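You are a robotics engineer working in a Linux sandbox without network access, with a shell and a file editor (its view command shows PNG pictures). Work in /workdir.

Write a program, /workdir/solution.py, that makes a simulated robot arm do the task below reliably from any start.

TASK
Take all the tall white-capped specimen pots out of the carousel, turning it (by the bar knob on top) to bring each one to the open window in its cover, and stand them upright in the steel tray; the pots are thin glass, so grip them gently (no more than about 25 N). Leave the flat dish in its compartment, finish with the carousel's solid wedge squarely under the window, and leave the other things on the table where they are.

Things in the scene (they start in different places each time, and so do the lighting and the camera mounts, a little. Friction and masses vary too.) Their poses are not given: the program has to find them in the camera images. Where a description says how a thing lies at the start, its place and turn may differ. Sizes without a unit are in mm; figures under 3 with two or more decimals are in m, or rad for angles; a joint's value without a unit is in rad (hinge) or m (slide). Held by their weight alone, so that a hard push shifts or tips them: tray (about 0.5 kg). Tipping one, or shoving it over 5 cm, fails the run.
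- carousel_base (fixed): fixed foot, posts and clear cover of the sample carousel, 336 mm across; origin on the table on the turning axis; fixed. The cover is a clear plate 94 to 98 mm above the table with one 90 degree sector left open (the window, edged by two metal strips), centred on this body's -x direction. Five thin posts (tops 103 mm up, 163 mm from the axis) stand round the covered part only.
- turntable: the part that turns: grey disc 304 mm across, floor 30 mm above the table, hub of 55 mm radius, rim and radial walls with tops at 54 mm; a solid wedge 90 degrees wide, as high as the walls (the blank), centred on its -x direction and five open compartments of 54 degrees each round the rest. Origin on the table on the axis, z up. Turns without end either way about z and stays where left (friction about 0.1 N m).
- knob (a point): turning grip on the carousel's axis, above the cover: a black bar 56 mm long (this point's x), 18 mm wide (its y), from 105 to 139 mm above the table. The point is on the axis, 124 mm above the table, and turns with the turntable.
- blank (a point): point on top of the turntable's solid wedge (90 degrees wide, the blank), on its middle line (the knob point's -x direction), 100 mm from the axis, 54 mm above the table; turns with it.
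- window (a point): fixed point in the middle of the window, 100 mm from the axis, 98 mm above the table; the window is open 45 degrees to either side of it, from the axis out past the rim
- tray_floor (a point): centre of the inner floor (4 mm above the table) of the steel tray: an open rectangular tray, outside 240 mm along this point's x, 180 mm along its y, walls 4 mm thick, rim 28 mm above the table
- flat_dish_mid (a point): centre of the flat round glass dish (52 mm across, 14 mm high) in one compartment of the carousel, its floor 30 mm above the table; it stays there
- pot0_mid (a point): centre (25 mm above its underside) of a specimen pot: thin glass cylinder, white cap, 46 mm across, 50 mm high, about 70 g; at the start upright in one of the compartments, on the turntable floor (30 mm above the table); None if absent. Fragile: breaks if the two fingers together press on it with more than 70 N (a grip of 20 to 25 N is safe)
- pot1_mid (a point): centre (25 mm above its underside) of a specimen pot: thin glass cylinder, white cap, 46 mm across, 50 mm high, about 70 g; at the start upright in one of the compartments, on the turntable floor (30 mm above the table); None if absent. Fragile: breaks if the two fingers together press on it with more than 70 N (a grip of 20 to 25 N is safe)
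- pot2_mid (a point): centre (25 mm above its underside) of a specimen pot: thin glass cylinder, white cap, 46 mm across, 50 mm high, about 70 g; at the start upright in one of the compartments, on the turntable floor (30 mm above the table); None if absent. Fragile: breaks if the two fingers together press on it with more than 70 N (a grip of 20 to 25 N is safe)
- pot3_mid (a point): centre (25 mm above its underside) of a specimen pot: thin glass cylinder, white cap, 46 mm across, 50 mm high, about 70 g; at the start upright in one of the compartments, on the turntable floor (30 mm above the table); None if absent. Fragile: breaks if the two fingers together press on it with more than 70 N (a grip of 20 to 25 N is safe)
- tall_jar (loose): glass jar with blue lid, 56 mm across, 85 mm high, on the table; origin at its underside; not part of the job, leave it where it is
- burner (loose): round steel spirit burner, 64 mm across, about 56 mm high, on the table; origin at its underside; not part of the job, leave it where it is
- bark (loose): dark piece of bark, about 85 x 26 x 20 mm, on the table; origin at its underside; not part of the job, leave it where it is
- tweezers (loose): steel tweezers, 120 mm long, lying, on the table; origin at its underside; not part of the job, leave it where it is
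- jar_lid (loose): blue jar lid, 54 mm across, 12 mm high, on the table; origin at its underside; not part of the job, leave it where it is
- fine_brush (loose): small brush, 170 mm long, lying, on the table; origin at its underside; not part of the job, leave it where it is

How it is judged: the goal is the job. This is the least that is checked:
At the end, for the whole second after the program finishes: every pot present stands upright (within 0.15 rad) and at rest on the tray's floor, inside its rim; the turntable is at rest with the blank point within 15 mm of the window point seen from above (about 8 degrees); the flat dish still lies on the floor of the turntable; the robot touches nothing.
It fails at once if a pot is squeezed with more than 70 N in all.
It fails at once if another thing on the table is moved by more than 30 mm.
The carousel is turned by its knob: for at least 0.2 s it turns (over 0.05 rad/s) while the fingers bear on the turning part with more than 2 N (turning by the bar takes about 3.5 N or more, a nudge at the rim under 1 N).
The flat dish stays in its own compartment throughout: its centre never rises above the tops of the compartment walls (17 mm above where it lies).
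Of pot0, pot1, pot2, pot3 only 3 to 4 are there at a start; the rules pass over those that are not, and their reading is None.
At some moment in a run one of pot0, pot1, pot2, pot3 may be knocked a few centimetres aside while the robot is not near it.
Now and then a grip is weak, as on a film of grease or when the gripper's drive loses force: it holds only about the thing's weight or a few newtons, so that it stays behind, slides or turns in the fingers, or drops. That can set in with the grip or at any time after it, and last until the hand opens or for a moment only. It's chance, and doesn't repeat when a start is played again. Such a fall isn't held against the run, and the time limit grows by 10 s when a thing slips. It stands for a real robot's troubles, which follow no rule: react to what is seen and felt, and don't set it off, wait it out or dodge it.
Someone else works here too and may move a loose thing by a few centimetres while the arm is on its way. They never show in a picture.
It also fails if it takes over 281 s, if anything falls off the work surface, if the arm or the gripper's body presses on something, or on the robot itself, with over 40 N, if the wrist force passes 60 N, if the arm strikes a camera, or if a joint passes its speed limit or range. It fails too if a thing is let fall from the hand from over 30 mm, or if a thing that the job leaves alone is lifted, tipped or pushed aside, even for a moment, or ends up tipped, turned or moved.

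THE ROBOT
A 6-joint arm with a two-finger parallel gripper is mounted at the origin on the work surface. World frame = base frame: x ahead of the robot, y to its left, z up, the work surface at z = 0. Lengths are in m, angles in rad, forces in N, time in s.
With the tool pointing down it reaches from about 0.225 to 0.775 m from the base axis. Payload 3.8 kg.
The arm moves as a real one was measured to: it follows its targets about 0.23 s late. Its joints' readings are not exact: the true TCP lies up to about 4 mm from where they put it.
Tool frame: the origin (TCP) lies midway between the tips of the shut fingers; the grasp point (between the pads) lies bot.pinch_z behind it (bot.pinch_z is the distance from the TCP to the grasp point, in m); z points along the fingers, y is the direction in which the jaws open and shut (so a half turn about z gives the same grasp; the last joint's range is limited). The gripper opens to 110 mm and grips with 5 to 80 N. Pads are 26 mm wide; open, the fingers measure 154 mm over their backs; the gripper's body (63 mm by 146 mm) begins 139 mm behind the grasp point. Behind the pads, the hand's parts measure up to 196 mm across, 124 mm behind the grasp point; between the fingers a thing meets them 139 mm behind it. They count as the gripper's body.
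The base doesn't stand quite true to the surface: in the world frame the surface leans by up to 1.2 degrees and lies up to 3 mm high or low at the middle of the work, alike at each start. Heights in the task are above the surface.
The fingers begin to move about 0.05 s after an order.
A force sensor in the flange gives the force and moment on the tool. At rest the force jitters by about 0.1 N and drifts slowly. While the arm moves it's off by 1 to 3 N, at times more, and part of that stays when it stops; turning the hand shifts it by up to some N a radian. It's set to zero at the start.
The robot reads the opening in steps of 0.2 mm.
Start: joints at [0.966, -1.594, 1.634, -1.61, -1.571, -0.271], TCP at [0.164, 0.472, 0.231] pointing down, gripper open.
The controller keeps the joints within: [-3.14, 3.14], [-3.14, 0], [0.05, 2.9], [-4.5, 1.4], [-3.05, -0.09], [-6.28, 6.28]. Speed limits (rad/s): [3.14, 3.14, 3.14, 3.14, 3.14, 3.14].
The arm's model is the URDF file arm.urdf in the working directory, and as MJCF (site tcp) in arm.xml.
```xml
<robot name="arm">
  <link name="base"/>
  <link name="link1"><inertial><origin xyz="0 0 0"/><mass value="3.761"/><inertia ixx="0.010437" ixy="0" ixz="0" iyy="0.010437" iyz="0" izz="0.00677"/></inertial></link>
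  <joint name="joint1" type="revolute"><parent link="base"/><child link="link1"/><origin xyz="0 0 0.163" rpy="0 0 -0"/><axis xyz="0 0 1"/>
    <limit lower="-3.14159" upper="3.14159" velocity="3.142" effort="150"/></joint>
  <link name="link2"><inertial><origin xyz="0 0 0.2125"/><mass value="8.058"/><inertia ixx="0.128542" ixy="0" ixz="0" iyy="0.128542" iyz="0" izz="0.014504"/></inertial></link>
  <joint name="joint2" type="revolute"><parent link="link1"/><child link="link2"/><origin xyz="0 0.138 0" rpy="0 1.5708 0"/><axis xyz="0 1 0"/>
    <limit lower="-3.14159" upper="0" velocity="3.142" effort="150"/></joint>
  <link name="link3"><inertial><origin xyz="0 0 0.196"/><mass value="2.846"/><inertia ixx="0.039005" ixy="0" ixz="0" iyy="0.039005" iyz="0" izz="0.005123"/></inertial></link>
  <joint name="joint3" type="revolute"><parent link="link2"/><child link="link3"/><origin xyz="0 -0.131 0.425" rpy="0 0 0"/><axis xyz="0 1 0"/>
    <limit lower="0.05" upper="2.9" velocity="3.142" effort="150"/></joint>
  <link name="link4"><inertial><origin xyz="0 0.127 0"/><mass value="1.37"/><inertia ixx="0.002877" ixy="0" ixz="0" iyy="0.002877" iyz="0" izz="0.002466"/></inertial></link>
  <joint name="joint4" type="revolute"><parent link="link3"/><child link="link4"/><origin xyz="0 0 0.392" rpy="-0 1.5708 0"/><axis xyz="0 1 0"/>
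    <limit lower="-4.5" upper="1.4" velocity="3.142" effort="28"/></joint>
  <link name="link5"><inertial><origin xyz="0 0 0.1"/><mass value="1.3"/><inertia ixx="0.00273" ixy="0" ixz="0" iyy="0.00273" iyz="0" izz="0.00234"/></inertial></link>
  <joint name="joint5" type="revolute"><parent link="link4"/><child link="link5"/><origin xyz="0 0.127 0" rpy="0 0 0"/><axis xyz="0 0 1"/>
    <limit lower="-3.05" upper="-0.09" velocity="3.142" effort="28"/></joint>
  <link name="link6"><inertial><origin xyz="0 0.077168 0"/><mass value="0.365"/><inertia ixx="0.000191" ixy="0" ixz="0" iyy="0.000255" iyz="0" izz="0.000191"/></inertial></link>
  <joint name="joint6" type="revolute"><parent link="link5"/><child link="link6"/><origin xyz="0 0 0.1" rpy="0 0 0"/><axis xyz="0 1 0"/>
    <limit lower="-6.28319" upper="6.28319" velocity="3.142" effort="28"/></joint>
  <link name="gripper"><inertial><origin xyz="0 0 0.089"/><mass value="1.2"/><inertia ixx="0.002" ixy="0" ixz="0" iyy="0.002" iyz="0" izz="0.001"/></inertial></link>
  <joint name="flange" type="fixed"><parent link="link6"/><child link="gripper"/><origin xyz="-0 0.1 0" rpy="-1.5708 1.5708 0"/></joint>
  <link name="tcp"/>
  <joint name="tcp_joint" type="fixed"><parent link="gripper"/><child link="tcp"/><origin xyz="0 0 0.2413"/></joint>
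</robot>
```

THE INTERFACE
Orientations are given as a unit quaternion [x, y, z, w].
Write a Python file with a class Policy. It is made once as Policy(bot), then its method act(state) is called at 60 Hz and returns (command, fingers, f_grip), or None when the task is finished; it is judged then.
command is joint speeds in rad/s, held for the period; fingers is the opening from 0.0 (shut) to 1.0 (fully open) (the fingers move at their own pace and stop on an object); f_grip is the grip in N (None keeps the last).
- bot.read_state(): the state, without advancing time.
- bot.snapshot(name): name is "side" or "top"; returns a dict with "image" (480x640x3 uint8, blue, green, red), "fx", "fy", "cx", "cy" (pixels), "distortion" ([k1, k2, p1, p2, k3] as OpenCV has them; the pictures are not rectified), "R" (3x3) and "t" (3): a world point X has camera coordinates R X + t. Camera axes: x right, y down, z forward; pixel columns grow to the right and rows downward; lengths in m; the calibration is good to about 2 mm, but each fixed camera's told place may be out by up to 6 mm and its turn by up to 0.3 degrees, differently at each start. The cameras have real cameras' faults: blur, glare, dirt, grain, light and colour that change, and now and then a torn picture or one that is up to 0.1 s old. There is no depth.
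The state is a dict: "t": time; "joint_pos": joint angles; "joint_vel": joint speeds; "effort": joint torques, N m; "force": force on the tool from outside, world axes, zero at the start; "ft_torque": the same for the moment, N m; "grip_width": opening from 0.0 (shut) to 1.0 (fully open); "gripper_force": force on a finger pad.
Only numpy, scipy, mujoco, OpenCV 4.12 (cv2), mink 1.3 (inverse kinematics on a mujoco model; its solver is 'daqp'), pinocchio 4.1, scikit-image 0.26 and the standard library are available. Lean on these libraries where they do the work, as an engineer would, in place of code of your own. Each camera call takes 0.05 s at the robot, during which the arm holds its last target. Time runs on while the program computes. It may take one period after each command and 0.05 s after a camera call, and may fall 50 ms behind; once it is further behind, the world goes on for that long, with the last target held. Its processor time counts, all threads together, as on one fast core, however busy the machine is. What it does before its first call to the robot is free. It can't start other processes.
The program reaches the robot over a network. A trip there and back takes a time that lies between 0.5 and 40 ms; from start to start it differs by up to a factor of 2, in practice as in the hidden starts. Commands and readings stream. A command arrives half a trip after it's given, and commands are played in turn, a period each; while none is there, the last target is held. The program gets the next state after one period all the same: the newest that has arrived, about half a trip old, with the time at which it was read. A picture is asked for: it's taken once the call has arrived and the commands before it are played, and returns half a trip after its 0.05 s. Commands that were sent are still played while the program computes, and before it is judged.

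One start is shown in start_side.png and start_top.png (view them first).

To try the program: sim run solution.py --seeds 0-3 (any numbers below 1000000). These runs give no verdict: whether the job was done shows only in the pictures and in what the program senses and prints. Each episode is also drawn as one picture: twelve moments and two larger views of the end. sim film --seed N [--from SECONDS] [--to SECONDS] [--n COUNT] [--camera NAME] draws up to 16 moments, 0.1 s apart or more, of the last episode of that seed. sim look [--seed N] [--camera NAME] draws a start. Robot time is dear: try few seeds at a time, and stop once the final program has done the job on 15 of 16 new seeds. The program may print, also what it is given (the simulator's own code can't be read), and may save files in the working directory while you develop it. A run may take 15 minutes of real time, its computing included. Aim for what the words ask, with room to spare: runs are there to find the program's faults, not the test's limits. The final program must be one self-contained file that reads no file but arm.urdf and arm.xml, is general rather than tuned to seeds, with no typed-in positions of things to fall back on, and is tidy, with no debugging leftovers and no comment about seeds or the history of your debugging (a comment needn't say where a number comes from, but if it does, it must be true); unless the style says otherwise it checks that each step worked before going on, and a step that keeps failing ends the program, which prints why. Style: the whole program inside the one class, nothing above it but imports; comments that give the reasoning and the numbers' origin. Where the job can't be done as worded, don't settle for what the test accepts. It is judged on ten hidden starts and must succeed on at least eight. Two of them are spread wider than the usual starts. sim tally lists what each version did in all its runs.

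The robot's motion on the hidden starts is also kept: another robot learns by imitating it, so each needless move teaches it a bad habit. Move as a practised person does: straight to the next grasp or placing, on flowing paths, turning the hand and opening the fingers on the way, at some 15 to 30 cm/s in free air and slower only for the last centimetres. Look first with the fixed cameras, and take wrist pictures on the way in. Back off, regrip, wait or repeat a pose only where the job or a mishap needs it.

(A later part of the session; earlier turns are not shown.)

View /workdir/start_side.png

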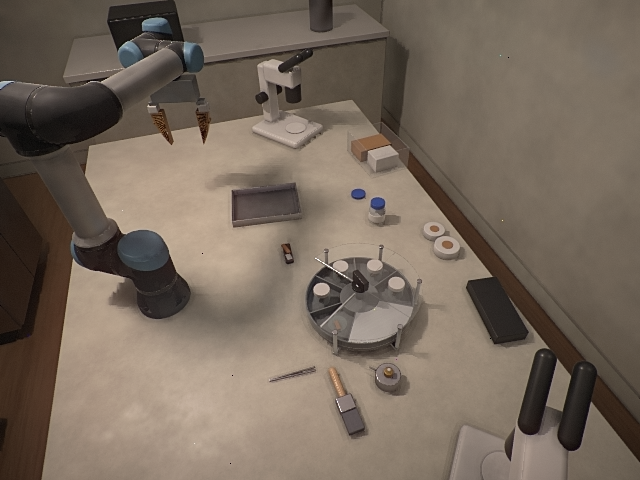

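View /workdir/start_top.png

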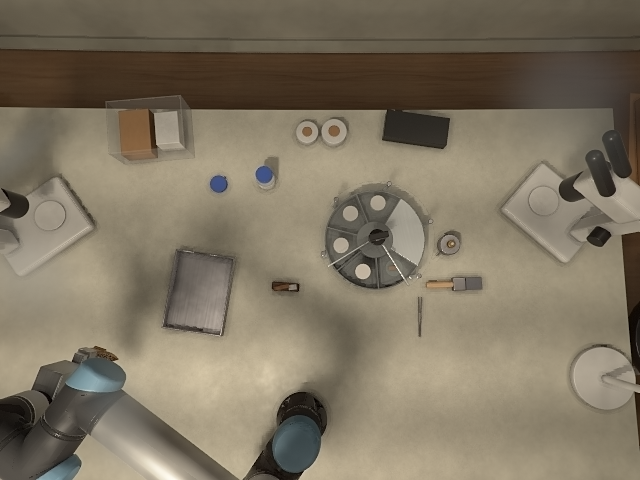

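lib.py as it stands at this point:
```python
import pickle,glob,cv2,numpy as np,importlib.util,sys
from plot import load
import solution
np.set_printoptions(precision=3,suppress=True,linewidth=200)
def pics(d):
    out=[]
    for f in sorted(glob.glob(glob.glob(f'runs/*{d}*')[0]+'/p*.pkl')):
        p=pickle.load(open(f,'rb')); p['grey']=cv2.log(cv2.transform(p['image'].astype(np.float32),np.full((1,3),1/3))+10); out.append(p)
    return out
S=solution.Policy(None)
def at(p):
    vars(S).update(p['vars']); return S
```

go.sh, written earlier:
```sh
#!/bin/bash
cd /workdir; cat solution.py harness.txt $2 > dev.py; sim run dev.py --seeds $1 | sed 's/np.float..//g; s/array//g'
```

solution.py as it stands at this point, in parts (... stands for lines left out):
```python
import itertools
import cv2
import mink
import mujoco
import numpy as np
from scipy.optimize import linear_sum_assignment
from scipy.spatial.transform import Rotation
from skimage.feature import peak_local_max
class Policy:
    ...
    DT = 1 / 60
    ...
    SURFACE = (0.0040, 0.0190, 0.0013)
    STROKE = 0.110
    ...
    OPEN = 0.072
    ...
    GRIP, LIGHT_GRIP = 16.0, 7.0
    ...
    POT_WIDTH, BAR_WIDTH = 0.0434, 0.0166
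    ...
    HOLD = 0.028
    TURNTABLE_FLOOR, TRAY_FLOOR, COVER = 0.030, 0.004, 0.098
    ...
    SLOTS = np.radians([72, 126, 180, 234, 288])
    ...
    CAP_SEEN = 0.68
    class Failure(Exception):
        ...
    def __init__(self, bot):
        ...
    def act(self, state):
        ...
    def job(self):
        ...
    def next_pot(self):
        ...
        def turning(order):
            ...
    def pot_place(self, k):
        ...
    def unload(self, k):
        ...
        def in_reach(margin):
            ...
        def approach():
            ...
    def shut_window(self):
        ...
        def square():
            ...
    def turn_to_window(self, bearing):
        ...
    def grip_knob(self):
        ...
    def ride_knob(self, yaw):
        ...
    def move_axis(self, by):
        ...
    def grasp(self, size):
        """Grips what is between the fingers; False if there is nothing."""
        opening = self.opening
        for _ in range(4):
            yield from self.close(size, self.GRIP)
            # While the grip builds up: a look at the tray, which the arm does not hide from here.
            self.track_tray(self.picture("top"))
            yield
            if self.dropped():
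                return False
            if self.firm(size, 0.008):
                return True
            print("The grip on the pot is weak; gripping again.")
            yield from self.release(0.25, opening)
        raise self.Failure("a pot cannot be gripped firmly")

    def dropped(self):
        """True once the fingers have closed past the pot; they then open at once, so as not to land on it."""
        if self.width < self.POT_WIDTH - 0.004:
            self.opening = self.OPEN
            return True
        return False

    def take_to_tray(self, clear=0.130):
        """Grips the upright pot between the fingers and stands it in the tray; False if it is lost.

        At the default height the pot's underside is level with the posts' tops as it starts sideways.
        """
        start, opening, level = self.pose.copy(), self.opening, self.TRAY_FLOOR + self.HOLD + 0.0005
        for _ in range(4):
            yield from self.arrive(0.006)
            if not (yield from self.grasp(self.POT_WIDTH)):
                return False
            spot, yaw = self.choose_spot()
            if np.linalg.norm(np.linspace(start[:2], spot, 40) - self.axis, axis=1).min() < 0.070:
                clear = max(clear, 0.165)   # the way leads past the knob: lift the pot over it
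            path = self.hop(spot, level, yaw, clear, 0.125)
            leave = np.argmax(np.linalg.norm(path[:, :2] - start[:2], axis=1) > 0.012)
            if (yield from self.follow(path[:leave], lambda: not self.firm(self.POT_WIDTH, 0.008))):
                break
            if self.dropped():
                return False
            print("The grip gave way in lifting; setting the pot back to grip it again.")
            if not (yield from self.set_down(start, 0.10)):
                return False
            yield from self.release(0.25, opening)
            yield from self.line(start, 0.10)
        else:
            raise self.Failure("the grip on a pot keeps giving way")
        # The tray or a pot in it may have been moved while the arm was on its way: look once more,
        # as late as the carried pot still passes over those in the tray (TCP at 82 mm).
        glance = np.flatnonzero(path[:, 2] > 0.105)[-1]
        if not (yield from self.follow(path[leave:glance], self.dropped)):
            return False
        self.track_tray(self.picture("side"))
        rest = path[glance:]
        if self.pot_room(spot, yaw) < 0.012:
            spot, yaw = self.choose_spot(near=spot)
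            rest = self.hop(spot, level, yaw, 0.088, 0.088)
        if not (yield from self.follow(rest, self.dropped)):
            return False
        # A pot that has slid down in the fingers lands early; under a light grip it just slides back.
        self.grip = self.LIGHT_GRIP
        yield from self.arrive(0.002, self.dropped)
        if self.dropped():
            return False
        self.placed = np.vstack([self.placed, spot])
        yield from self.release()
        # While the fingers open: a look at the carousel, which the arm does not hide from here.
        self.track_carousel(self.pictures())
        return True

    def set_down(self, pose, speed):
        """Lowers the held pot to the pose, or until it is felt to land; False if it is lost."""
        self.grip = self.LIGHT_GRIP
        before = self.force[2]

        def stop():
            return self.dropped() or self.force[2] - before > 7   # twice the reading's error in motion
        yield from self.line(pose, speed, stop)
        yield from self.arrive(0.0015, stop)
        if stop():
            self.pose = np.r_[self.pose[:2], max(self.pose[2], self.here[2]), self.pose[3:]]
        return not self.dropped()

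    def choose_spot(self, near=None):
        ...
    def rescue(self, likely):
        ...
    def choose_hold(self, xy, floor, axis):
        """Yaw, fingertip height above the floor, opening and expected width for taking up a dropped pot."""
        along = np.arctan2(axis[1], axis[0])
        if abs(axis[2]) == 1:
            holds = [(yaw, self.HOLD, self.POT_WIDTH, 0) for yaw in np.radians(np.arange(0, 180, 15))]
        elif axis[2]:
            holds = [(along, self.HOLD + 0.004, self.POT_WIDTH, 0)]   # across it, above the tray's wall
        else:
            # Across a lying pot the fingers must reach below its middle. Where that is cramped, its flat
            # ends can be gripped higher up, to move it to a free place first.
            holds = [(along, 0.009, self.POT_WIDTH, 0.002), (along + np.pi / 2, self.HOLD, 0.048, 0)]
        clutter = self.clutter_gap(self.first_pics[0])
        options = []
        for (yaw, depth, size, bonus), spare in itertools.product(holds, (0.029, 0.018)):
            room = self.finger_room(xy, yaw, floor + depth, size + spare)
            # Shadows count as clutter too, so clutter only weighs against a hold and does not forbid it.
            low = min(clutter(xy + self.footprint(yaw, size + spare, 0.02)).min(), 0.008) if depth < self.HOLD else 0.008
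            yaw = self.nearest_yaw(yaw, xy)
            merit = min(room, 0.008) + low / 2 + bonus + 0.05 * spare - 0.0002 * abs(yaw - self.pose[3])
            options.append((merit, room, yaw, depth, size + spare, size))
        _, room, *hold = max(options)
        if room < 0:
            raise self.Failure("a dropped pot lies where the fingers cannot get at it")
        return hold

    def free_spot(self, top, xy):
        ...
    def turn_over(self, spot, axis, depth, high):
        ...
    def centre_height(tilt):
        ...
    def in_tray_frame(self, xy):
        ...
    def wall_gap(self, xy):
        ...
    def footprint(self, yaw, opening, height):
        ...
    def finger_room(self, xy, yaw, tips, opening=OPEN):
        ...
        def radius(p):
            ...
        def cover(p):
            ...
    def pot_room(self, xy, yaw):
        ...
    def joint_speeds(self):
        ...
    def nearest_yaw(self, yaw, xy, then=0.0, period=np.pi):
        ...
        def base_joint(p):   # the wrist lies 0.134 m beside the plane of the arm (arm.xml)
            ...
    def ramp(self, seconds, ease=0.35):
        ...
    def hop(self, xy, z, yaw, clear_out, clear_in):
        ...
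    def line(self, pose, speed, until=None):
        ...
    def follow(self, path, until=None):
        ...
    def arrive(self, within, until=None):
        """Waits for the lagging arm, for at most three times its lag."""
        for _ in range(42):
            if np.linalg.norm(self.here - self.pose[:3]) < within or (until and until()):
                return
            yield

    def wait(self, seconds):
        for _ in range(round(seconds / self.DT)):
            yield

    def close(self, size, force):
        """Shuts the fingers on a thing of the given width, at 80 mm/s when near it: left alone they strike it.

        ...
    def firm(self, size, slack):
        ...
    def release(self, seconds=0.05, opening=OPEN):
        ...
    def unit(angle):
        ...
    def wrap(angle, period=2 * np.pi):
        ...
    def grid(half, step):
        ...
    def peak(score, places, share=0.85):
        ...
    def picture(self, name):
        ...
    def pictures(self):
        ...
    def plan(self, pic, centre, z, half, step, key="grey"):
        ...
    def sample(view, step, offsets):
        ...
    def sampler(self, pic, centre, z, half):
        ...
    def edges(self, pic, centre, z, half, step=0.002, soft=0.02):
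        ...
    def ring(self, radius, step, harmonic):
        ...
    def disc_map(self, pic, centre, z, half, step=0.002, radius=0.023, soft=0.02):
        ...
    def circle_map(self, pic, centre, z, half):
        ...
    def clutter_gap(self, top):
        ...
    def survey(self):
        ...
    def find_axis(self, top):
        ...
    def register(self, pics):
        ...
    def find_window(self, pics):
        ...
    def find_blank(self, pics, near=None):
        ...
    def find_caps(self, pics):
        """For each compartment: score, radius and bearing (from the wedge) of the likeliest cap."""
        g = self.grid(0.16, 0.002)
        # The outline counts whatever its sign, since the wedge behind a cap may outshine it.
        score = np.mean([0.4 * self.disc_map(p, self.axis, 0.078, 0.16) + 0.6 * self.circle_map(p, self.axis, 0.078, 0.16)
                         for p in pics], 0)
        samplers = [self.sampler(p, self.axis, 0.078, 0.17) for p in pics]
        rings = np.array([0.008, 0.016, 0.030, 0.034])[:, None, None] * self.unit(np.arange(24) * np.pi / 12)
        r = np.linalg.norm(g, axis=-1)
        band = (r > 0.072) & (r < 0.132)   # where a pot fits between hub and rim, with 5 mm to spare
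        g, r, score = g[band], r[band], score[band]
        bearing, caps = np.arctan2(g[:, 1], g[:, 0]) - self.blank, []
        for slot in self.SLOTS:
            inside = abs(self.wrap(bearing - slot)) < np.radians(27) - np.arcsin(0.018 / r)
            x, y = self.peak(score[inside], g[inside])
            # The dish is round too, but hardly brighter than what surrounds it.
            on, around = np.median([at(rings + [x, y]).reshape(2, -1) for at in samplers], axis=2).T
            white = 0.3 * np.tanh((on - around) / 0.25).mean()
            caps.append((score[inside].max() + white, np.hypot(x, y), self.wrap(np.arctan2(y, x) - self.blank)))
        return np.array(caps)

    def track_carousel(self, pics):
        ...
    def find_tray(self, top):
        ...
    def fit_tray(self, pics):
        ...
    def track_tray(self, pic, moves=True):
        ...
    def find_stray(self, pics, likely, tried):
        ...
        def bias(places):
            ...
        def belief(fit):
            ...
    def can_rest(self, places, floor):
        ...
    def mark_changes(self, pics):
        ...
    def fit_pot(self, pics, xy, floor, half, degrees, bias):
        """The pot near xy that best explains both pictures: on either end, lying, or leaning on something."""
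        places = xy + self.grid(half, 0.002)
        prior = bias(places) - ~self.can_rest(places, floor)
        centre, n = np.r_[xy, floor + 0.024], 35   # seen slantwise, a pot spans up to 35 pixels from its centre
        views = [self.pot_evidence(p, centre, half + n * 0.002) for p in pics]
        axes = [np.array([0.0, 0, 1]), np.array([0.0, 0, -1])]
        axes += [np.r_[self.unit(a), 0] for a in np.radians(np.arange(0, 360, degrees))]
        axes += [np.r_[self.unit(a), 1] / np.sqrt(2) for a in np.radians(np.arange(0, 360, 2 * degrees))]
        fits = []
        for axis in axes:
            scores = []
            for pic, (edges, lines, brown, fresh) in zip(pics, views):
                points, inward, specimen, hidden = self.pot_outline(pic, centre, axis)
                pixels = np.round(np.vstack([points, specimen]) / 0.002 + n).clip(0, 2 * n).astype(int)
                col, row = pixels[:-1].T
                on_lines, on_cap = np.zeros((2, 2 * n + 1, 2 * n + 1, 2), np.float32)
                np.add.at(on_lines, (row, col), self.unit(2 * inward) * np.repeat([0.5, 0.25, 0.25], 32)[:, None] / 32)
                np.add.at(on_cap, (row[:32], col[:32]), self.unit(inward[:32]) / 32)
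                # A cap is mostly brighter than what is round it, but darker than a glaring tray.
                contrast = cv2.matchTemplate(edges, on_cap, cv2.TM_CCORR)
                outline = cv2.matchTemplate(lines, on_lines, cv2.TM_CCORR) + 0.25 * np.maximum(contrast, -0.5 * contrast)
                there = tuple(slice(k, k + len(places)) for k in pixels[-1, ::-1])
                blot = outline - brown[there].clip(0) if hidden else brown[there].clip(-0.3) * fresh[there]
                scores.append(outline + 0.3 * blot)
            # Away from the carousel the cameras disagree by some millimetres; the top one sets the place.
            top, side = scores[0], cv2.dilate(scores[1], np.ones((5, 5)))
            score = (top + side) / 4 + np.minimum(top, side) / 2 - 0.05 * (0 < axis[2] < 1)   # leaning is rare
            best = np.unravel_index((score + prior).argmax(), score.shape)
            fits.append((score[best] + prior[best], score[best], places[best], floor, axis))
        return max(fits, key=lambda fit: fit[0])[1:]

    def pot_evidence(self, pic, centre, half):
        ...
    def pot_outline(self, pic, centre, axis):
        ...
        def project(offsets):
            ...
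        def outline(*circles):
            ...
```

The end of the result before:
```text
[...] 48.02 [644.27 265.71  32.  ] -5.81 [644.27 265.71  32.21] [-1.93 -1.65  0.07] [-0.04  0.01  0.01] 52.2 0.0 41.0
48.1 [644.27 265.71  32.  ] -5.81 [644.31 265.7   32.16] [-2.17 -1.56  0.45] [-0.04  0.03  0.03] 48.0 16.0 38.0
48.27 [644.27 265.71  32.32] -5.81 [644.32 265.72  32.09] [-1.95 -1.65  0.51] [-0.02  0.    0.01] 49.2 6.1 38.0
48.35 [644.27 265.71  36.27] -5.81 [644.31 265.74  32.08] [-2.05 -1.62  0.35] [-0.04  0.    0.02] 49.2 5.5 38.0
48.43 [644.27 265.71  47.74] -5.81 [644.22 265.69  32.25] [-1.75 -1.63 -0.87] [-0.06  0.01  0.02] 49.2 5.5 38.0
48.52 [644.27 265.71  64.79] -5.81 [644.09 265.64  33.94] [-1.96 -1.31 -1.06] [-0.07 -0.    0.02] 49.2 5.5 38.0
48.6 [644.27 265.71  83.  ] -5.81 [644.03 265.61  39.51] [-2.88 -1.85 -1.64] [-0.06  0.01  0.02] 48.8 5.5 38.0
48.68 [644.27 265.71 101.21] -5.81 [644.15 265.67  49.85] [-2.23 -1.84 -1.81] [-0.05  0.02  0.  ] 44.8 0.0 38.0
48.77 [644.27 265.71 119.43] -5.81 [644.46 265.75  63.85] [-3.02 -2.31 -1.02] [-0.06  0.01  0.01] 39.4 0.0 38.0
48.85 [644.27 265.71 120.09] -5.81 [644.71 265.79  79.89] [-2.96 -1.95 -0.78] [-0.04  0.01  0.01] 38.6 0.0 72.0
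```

```bash
cd /workdir && python - <<'E'
s=open('solution.py').read()
def rep(a,b):
    global s
    assert s.count(a)==1,a
    s=s.replace(a,b)
rep('''        if not (yield from self.follow(rest, self.dropped)):
            return False
        # A pot that has slid down in the fingers lands early; under a light grip it just slides back.
        self.grip = self.LIGHT_GRIP
        yield from self.arrive(0.002, self.dropped)
        if self.dropped():
''','''        if (yield from self.follow(rest, self.slipping)):
            # A pot that has slid down in the fingers lands early; under a light grip it just slides back.
            self.grip = self.LIGHT_GRIP
            yield from self.arrive(0.002, self.dropped)
        else:
            # If the pot fell out now, the lagging hand would come down on it: brake, and go on slowly.
            self.stop_sinking()
            if (yield from self.line([*spot, self.pose[2], yaw, 0], 0.15, self.dropped)):
                yield from self.set_down(rest[-1], 0.06)
        if self.dropped():
''')
rep('''lambda: not self.firm(self.POT_WIDTH, 0.008))):''','''self.slipping)):''')
rep('''    def dropped(self):
''','''    def slipping(self):
        return not self.firm(self.POT_WIDTH, 0.008)

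    def dropped(self):
''')
rep('''        if stop():
            self.pose = np.r_[self.pose[:2], max(self.pose[2], self.here[2]), self.pose[3:]]
''','''        if stop():
            self.stop_sinking()
''')
rep('''    def wait(self, seconds):
''','''    def stop_sinking(self):
        """Takes the target, which runs ahead of the arm, back up to where the hand is."""
        self.pose = np.r_[self.pose[:2], max(self.pose[2], self.here[2]), self.pose[3:]]

    def wait(self, seconds):
''')
rep('''            # While the grip builds up: a look at the tray, which the arm does not hide from here.
            self.track_tray(self.picture("top"))
            yield
''','''            # While the grip builds up: a look at the tray, which the arm does not hide from over the carousel.
            if np.linalg.norm(self.pose[:2] - self.axis) < 0.168:
                self.track_tray(self.picture("top"))
            else:
                yield from self.wait(0.08)
            yield
''')
open('solution.py','w').write(s)
E
sed -i 's/s._k == 35 and s._weak == 0/False/' drop2.txt; ./go.sh 39-40 drop2.txt | grep -v '^    tray\|^    car'
```

```text
seed 39: ran (43.58 s, 0.46 s of it while the program computed)
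  peaks (forces smoothed over 0.04 s; joint_speed as a share of its limit): {'wrist_N': 4.3, 'joint_speed': 0.55}
  printed:
    DIR runs/r20251252_23905
    SURVEY [ 0.5873 -0.0204] {'top': ([0.0001, 0.0017]), 'side': ([-0.0002, -0.0039])} [170.  73.] [2, 3, 4] [0.5712 0.2917] 2
    The grip gave way in lifting; setting the pot back to grip it again.
    STAGED DROP 31.9583 [0.6406 0.269  0.1085]
    The fingers have lost a pot; looking for it.
    STRAY 35.1 ((1.1735327243804932), ([0.6452, 0.2695]), 0.004, ([0., 0., 1.]))
    Done: 3 pots stand in the tray and the wedge is under the window.
seed 40: ran (41.75 s, 0.56 s of it while the program computed)
  peaks (forces smoothed over 0.04 s; joint_speed as a share of its limit): {'wrist_N': 15.42, 'joint_speed': 0.58}; upsets: ['pot2 knocked at 23.3 s']
  printed:
    DIR runs/r20251693_23906
    SURVEY [0.5143 0.0059] {'top': ([-0.0051, -0.0025]), 'side': ([0.0118, 0.0059])} [154.  97.] [1, 3, 4] [0.4466 0.3364] 2
    STAGED DROP 31.2083 [0.3813 0.3045 0.1084]
    The fingers have lost a pot; looking for it.
    STRAY 33.5 ((0.6085656881332397), ([0.3819, 0.3031]), 0.004, ([0., 0., 1.]))
    Done: 3 pots stand in the tray and the wedge is under the window.
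seed 39 drawn, picture: /workdir/pics/film_118_39.png
seed 40 drawn, picture: /workdir/pics/film_118_40.png
2 run
```

```bash
cd /workdir && awk 'length>120{print FILENAME": "FNR": "length}' solution.py; grep -n -i 'seed\|debug' solution.py; cat ends.py
```

```text
solution.py: 411: 121
solution.py: 779: 122
solution.py: 959: 121
import cv2,sys,glob,numpy as np
T=[]
for f in sys.argv[1:]:
    im=cv2.imread(f)[675:]; t=np.hstack([im[130:330,110:430],im[130:380,780:1080][::1][:200+50][25:225]]); t=cv2.resize(t,None,fx=1.45,fy=1.45,interpolation=cv2.INTER_CUBIC); cv2.putText(t,f.split('_')[-1][:-4],(5,20),0,.7,(0,0,255),2); T.append(t)
T+=[T[0]*0]*(len(T)%2)
cv2.imwrite('/tmp/b.png',np.vstack([np.hstack(T[i:i+2]) for i in range(0,len(T),2)]))
```

```bash
cd /workdir && python - <<'E'
s=open('solution.py').read()
def rep(a,b):
    global s
    assert s.count(a)==1,a
    s=s.replace(a,b)
rep('''            low = min(clutter(xy + self.footprint(yaw, size + spare, 0.02)).min(), 0.008) if depth < self.HOLD else 0.008
''','''            swept = xy + self.footprint(yaw, size + spare, 0.02)
            low = min(clutter(swept).min(), 0.008) if depth < self.HOLD else 0.008
''')
rep('''        score = np.mean([0.4 * self.disc_map(p, self.axis, 0.078, 0.16) + 0.6 * self.circle_map(p, self.axis, 0.078, 0.16)
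                         for p in pics], 0)
''','''        score = np.mean([0.4 * self.disc_map(p, self.axis, 0.078, 0.16)
                         + 0.6 * self.circle_map(p, self.axis, 0.078, 0.16) for p in pics], 0)
''')
rep('''                outline = cv2.matchTemplate(lines, on_lines, cv2.TM_CCORR) + 0.25 * np.maximum(contrast, -0.5 * contrast)
''','''                contrast = np.maximum(contrast, -0.5 * contrast)
                outline = cv2.matchTemplate(lines, on_lines, cv2.TM_CCORR) + 0.25 * contrast
''')
open('solution.py','w').write(s)
E
python st2.py 2>&1 | tail -8; md5sum solution.py; sim run solution.py --seeds 41-44; python ends.py $(ls -t pics/film_*_4[1-4].png | head -4 | sort)
```

View /tmp/b.png

```text
0 r16529980_26469 9.9 True 0.94 [0.454 0.296] 0.000 [0.588 0.809 0.   ] 0.45
Traceback (most recent call last):
  File "/workdir/st2.py", line 14, in <module>
    print(len(T),d,round(time.time()-t0,1),F is not None,'%.2f %s %.3f %s'%log[-1],max([(round(float(f[0]),2)) for f in log if np.linalg.norm(f[1]-xy)>.05]))
                                                                                   ~~~^^^^^^^^^^^^^^^^^^^^^^^^^^^^^^^^^^^^^^^^^^^^^^^^^^^^^^^^^^^^^^^^^^^^^^
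ValueError: max() iterable argument is empty
3191fc36aad25eb3c8a9b7fa49716c3a  solution.py
seed 41: ran (42.48 s)
  peaks (forces smoothed over 0.04 s; joint_speed as a share of its limit): {'wrist_N': 15.71, 'joint_speed': 0.6}; upsets: ['tray was moved 15 mm at 9.9 s']
  printed:
    Done: 3 pots stand in the tray and the wedge is under the window.
seed 42: ran (48.23 s)
  peaks (forces smoothed over 0.04 s; joint_speed as a share of its limit): {'wrist_N': 16.41, 'joint_speed': 0.57}; upsets: ['pot1 knocked at 34.3 s']
  printed:
    Done: 4 pots stand in the tray and the wedge is under the window.
seed 43: ran (44.92 s, 0.05 s of it while the program computed)
  peaks (forces smoothed over 0.04 s; joint_speed as a share of its limit): {'wrist_N': 2.91, 'joint_speed': 0.61}; upsets: ['pot3 knocked at 37.9 s']
  printed:
    The grip gave way in lifting; setting the pot back to grip it again.
    Done: 3 pots stand in the tray and the wedge is under the window.
seed 44: ran (49.33 s, 0.44 s of it while the program computed)
  peaks (forces smoothed over 0.04 s; joint_speed as a share of its limit): {'wrist_N': 14.14, 'joint_speed': 0.63}; upsets: ['pot3 knocked at 41.7 s']
  printed:
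    A pot is no longer seen standing in the tray; looking for it.
    Done: 3 pots stand in the tray and the wedge is under the window.
seed 41 drawn, picture: /workdir/pics/film_122_41.png
seed 42 drawn, picture: /workdir/pics/film_122_42.png
seed 43 drawn, picture: /workdir/pics/film_122_43.png
seed 44 drawn, picture: /workdir/pics/film_122_44.png
4 run
```

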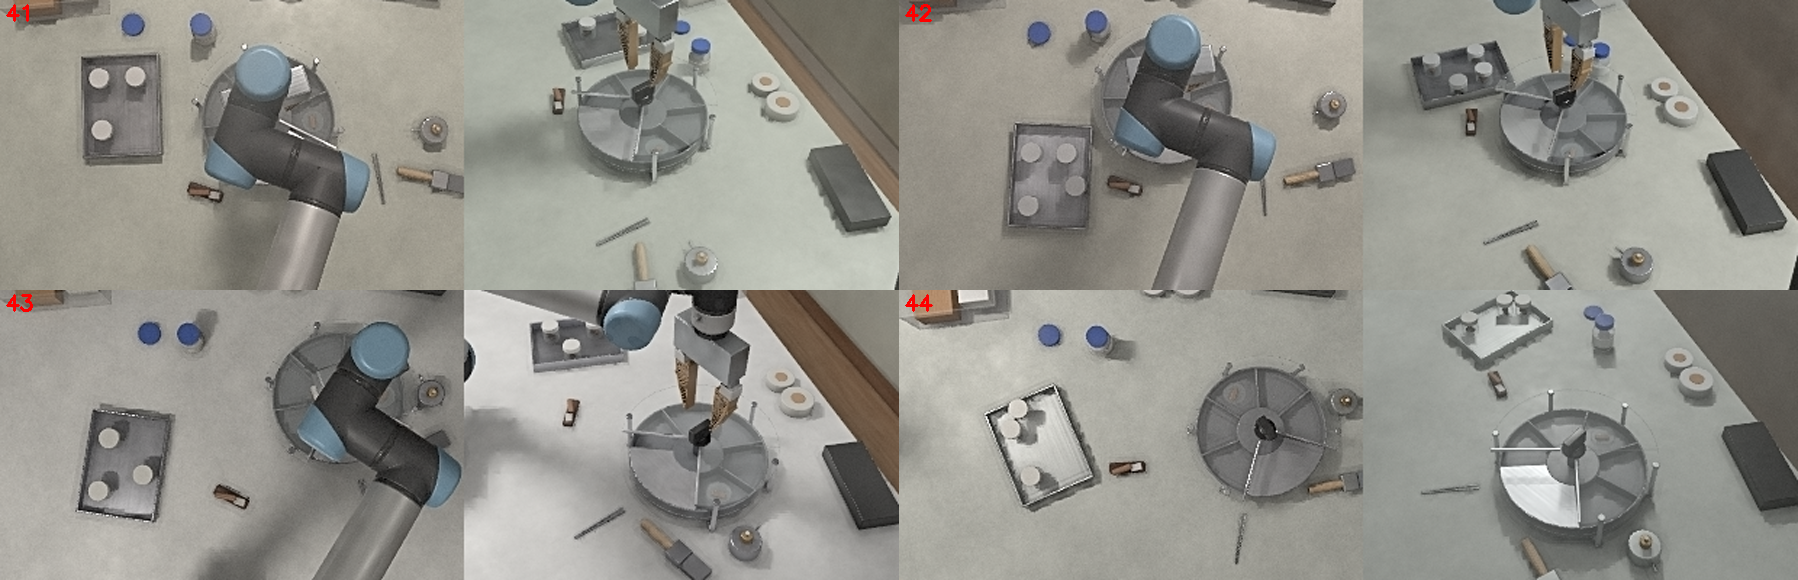

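```bash
cd /workdir && sim run solution.py --seeds 45-50; python ends.py $(ls -t pics/film_*.png | head -6 | sort)
```

View /tmp/b.png

```text
seed 45: ran (44.18 s)
  peaks (forces smoothed over 0.04 s; joint_speed as a share of its limit): {'wrist_N': 16.83, 'joint_speed': 0.49}
  printed:
    Done: 3 pots stand in the tray and the wedge is under the window.
seed 46: ran (55.41 s)
  peaks (forces smoothed over 0.04 s; joint_speed as a share of its limit): {'wrist_N': 17.33, 'joint_speed': 0.59}
  printed:
    The grip gave way in lifting; setting the pot back to grip it again.
    Done: 4 pots stand in the tray and the wedge is under the window.
seed 47: ran (38.02 s)
  peaks (forces smoothed over 0.04 s; joint_speed as a share of its limit): {'wrist_N': 18.31, 'joint_speed': 0.56}
  printed:
    Done: 3 pots stand in the tray and the wedge is under the window.
seed 48: ran (53.76 s)
  peaks (forces smoothed over 0.04 s; joint_speed as a share of its limit): {'wrist_N': 16.33, 'joint_speed': 0.61}; upsets: ['tray was moved 16 mm at 1.4 s']
  printed:
    Done: 4 pots stand in the tray and the wedge is under the window.
seed 49: ran (47.88 s)
  peaks (forces smoothed over 0.04 s; joint_speed as a share of its limit): {'wrist_N': 3.12, 'joint_speed': 0.6}; upsets: ['tray was moved 26 mm at 6.1 s']
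  printed:
    Done: 4 pots stand in the tray and the wedge is under the window.
seed 50: ran (42.98 s)
  peaks (forces smoothed over 0.04 s; joint_speed as a share of its limit): {'wrist_N': 17.0, 'joint_speed': 0.6}
  printed:
    Done: 3 pots stand in the tray and the wedge is under the window.
seed 45 drawn, picture: /workdir/pics/film_128_45.png
seed 46 drawn, picture: /workdir/pics/film_128_46.png
seed 47 drawn, picture: /workdir/pics/film_128_47.png
seed 48 drawn, picture: /workdir/pics/film_128_48.png
seed 49 drawn, picture: /workdir/pics/film_128_49.png
seed 50 drawn, picture: /workdir/pics/film_128_50.png
6 run
```

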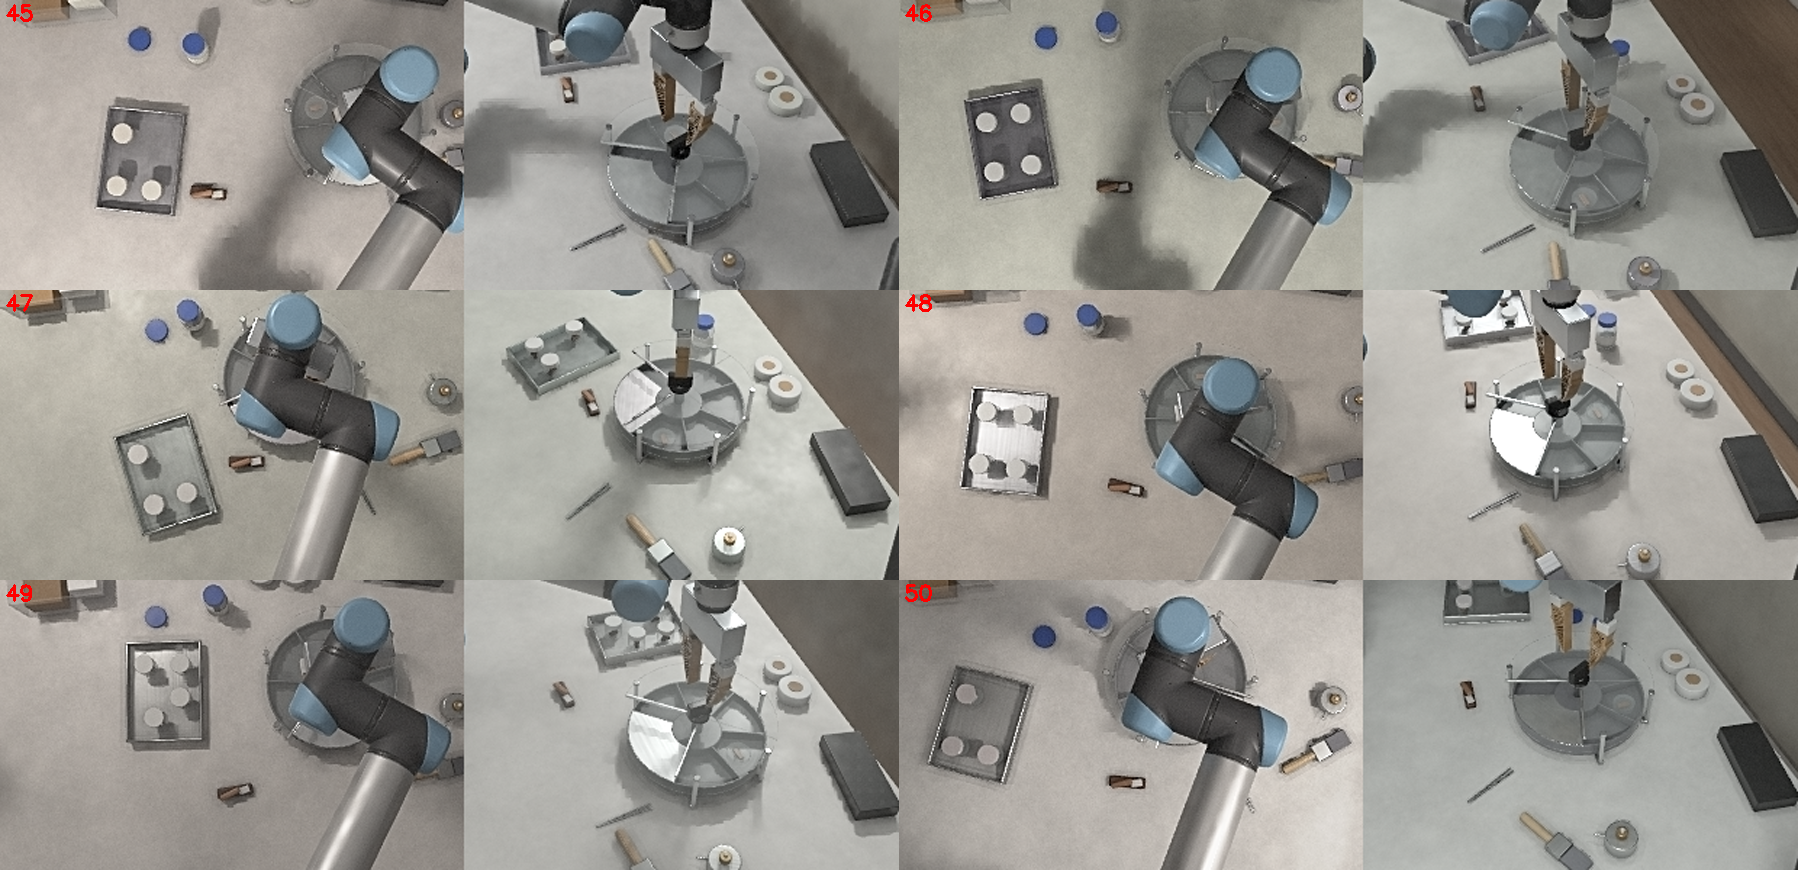

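```bash
cd /workdir && ./go.sh 49
```

```text
seed 49: ran (47.93 s, 0.05 s of it while the program computed)
  peaks (forces smoothed over 0.04 s; joint_speed as a share of its limit): {'wrist_N': 3.13, 'joint_speed': 0.6}; upsets: ['tray was moved 26 mm at 6.2 s']
  printed:
    DIR runs/r20872522_11020
    SURVEY [ 0.5918 -0.1778] {'top': ([-0.0014, -0.0002]), 'side': ([0.0033, 0.0004])} [187.   3.] [0, 2, 3, 4] [0.5819 0.1957] 2
    car 3.0 1 0.0 [1 0 1 1 1] [0, 2, 3, 4] 176.0
    tray 4.4 top [0. 0.] [] []
    tray 6.7 side [ 6. 25.] [] []
    car 7.7 2 0.0 [1 0 0 1 1] [0, 3, 4] 176.0
    car 12.6 1 0.0 [1 0 0 1 1] [0, 3, 4] 128.1
    tray 14.9 top [0. 0.] [1.] [0.59]
    tray 17.4 side [0. 0.] [0.] [0.79]
    car 18.4 2 0.9 [1 0 0 0 1] [0, 4] 129.0
    car 23.4 1 0.0 [1 0 0 0 1] [0, 4] 73.9
    tray 25.9 top [0. 0.] [0. 3.] [0.59 0.45]
    tray 28.1 side [0. 0.] [0. 0.] [0.8  0.51]
    car 29.1 2 1.1 [1 0 0 0 0] [0] 75.0
    car 35.1 1 0.0 [1 0 0 0 0] [0] -73.8
    tray 37.6 top [0. 0.] [0. 0. 2.] [0.6  0.42 0.36]
    tray 39.7 side [0. 0.] [0. 0. 0.] [0.79 0.46 0.71]
    car 40.8 2 1.8 [0 0 0 0 0] [] -72.0
    car 45.7 1 0.0 [0 0 0 0 0] [] 0.0
    tray 46.6 top [0. 0.] [0. 0. 2. 1.] [0.59 0.42 0.37 0.5 ]
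    tray 46.6 side [0. 0.] [0. 0. 0. 0.] [0.   0.   0.48 0.  ]
    Done: 4 pots stand in the tray and the wedge is under the window.
seed 49 drawn, picture: /workdir/pics/film_129_49.png
1 run
```

```bash
cd /workdir && cat > t12.py <<'E'
from lib import *
P=pics('11020'); p=[q for q in P if q['name']=='top'][-1]; s=at(p); print(s.in_tray_frame(s.placed)*1e3,s.placed,np.linalg.norm(s.placed,axis=1))
im=s.plan(p,s.tray,.052,.17,.0005,'image'); h=len(im)//2
for q in s.placed: cv2.circle(im,tuple(((q-s.tray)/.0005+h).astype(int)),46,(0,0,255))
i2=cv2.resize(cv2.imread('pics/film_129_49.png')[675+150:675+320,160:330],im.shape[:2],interpolation=cv2.INTER_CUBIC)
cv2.imwrite('/tmp/a.png',np.hstack([im,i2]))
E
python t12.py
```

View /tmp/a.png

```text
[[-66.  16.]
 [ 62.  38.]
 [ 62. -44.]
 [-20. -45.]] [[0.522 0.236]
 [0.65  0.258]
 [0.65  0.176]
 [0.568 0.175]] [0.573 0.699 0.673 0.594]
```

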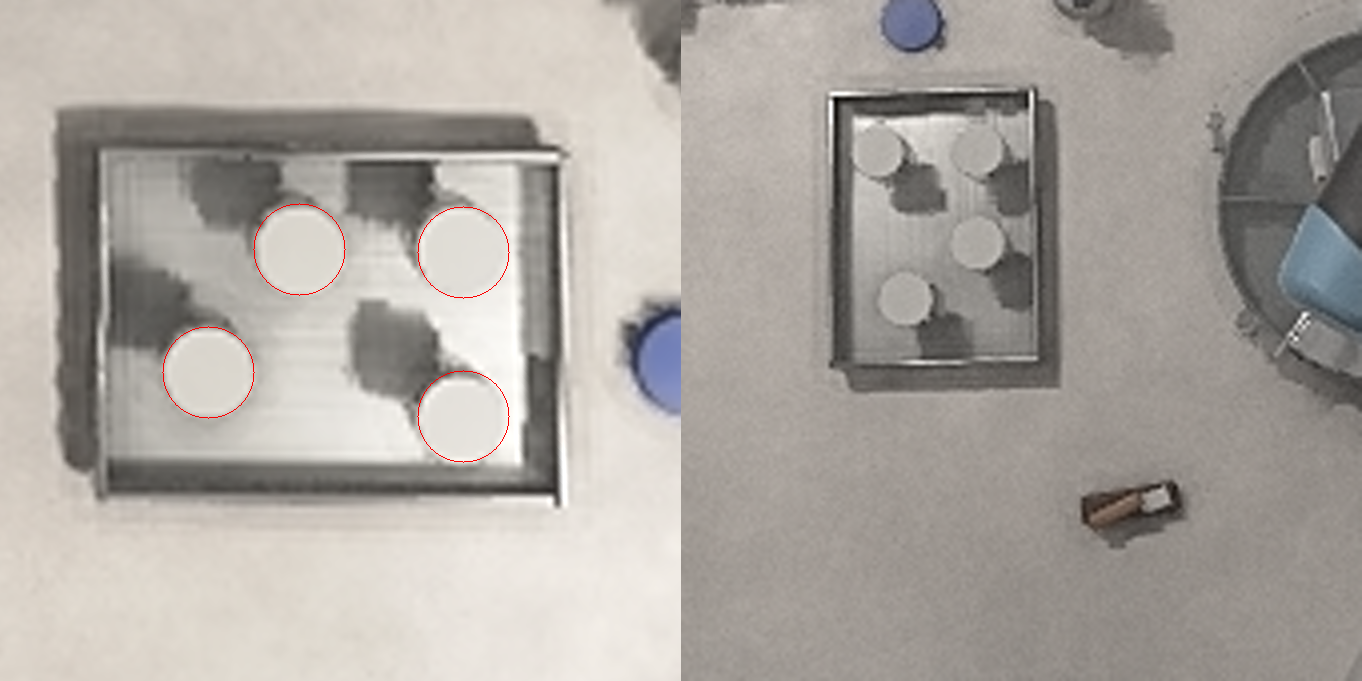

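```bash
cd /workdir && sim run solution.py --seeds 51-56; python ends.py $(ls -t pics/film_*.png | head -6 | sort); md5sum solution.py; sim tally | tail -30
```

View /tmp/b.png

```text
seed 51: ran (49.34 s)
  peaks (forces smoothed over 0.04 s; joint_speed as a share of its limit): {'wrist_N': 15.49, 'joint_speed': 0.56}
  printed:
    Done: 4 pots stand in the tray and the wedge is under the window.
seed 52: ran (39.0 s)
  peaks (forces smoothed over 0.04 s; joint_speed as a share of its limit): {'wrist_N': 5.65, 'joint_speed': 0.54}; upsets: ['pot1 knocked at 22.5 s']
  printed:
    Done: 3 pots stand in the tray and the wedge is under the window.
seed 53: ran (52.51 s)
  peaks (forces smoothed over 0.04 s; joint_speed as a share of its limit): {'wrist_N': 5.24, 'joint_speed': 0.59}; upsets: ['pot2 knocked at 46.1 s']
  printed:
    Done: 4 pots stand in the tray and the wedge is under the window.
seed 54: ran (44.32 s, 0.06 s of it while the program computed)
  peaks (forces smoothed over 0.04 s; joint_speed as a share of its limit): {'wrist_N': 17.06, 'joint_speed': 0.61}; upsets: ['tray was moved 30 mm at 11.3 s', 'pot0 knocked at 27.0 s']
  printed:
    Done: 3 pots stand in the tray and the wedge is under the window.
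seed 55: ran (47.11 s)
  peaks (forces smoothed over 0.04 s; joint_speed as a share of its limit): {'wrist_N': 10.96, 'joint_speed': 0.56}; upsets: ['tray was moved 21 mm at 9.0 s']
  printed:
    Done: 4 pots stand in the tray and the wedge is under the window.
seed 56: ran (53.53 s)
  peaks (forces smoothed over 0.04 s; joint_speed as a share of its limit): {'wrist_N': 8.55, 'joint_speed': 0.61}
  printed:
    The grip gave way in lifting; setting the pot back to grip it again.
    Done: 4 pots stand in the tray and the wedge is under the window.
seed 51 drawn, picture: /workdir/pics/film_135_51.png
seed 52 drawn, picture: /workdir/pics/film_135_52.png
seed 53 drawn, picture: /workdir/pics/film_135_53.png
seed 54 drawn, picture: /workdir/pics/film_135_54.png
seed 55 drawn, picture: /workdir/pics/film_135_55.png
seed 56 drawn, picture: /workdir/pics/film_135_56.png
6 run
3191fc36aad25eb3c8a9b7fa49716c3a  solution.py
versions 1-3: 28 runs
version 4, dev.py: 8 runs, on seeds 2-9; peak wrist force 64 N, highest fall 0 mm, largest shift of a thing to be left alone 0 mm
version 5, dev.py: 2 runs, on seeds 10-11; peak wrist force 6 N, highest fall 80 mm, largest shift of a thing to be left alone 0 mm
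version 6, dev.py: 6 runs, on seeds 12-17; peak wrist force 61 N, highest fall 95 mm, largest shift of a thing to be left alone 16 mm
version 7, dev.py: 4 runs, on seeds 17-20; peak wrist force 17 N, highest fall 0 mm, largest shift of a thing to be left alone 0 mm
version 8, dev.py: 4 runs, on seeds 21-24; peak wrist force 18 N, highest fall 81 mm, largest shift of a thing to be left alone 12 mm
version 9, dev.py: 6 runs, on seeds 23-28; peak wrist force 18 N, highest fall 82 mm, largest shift of a thing to be left alone 0 mm
version 10, dev.py: 8 runs, on seeds 30-37; peak wrist force 20 N, highest fall 4 mm, largest shift of a thing to be left alone 0 mm
version 11, probe.py: 48 runs, on seeds 1000-1047; peak wrist force 0 N, highest fall 0 mm, largest shift of a thing to be left alone 0 mm
version 12, dev.py: 2 runs, on seeds 38-39; peak wrist force 49 N, highest fall 36 mm, largest shift of a thing to be left alone 0 mm
version 13, dev.py: 2 runs, on seeds 39-40; peak wrist force 15 N, highest fall 37 mm, largest shift of a thing to be left alone 0 mm
version 14, solution.py as it stands: 16 runs, on seeds 41-56; peak wrist force 18 N, highest fall 0 mm, largest shift of a thing to be left alone 0 mm
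version 15, dev.py: 1 runs, on seeds 49; peak wrist force 3 N, highest fall 0 mm, largest shift of a thing to be left alone 0 mm
```

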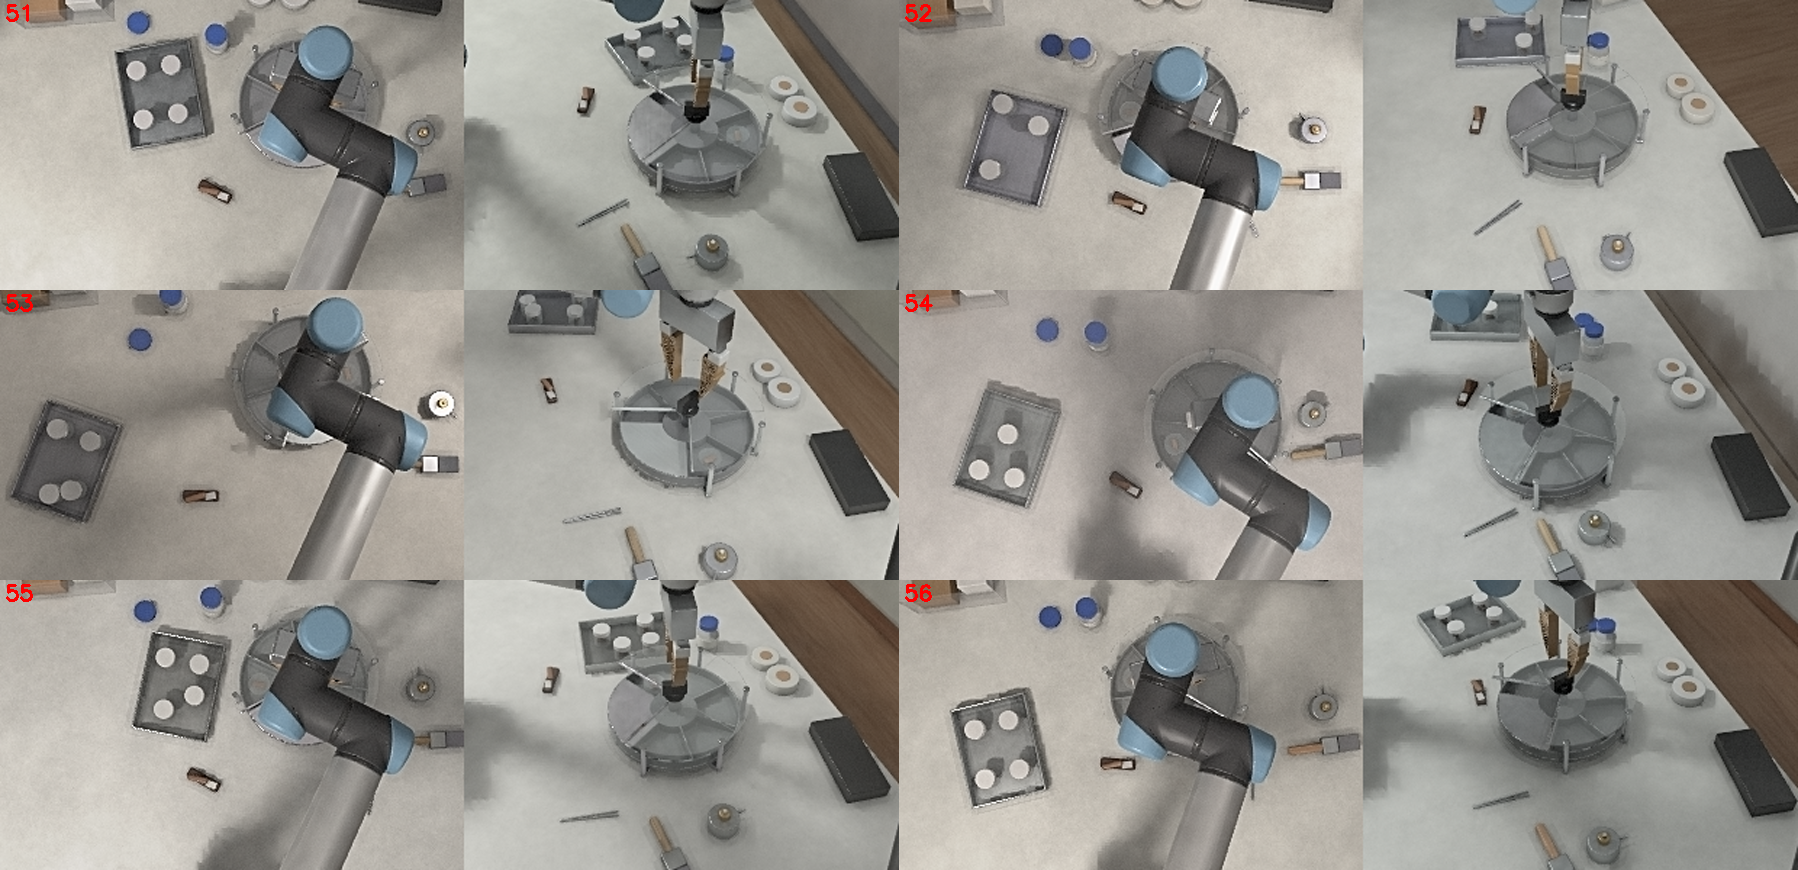

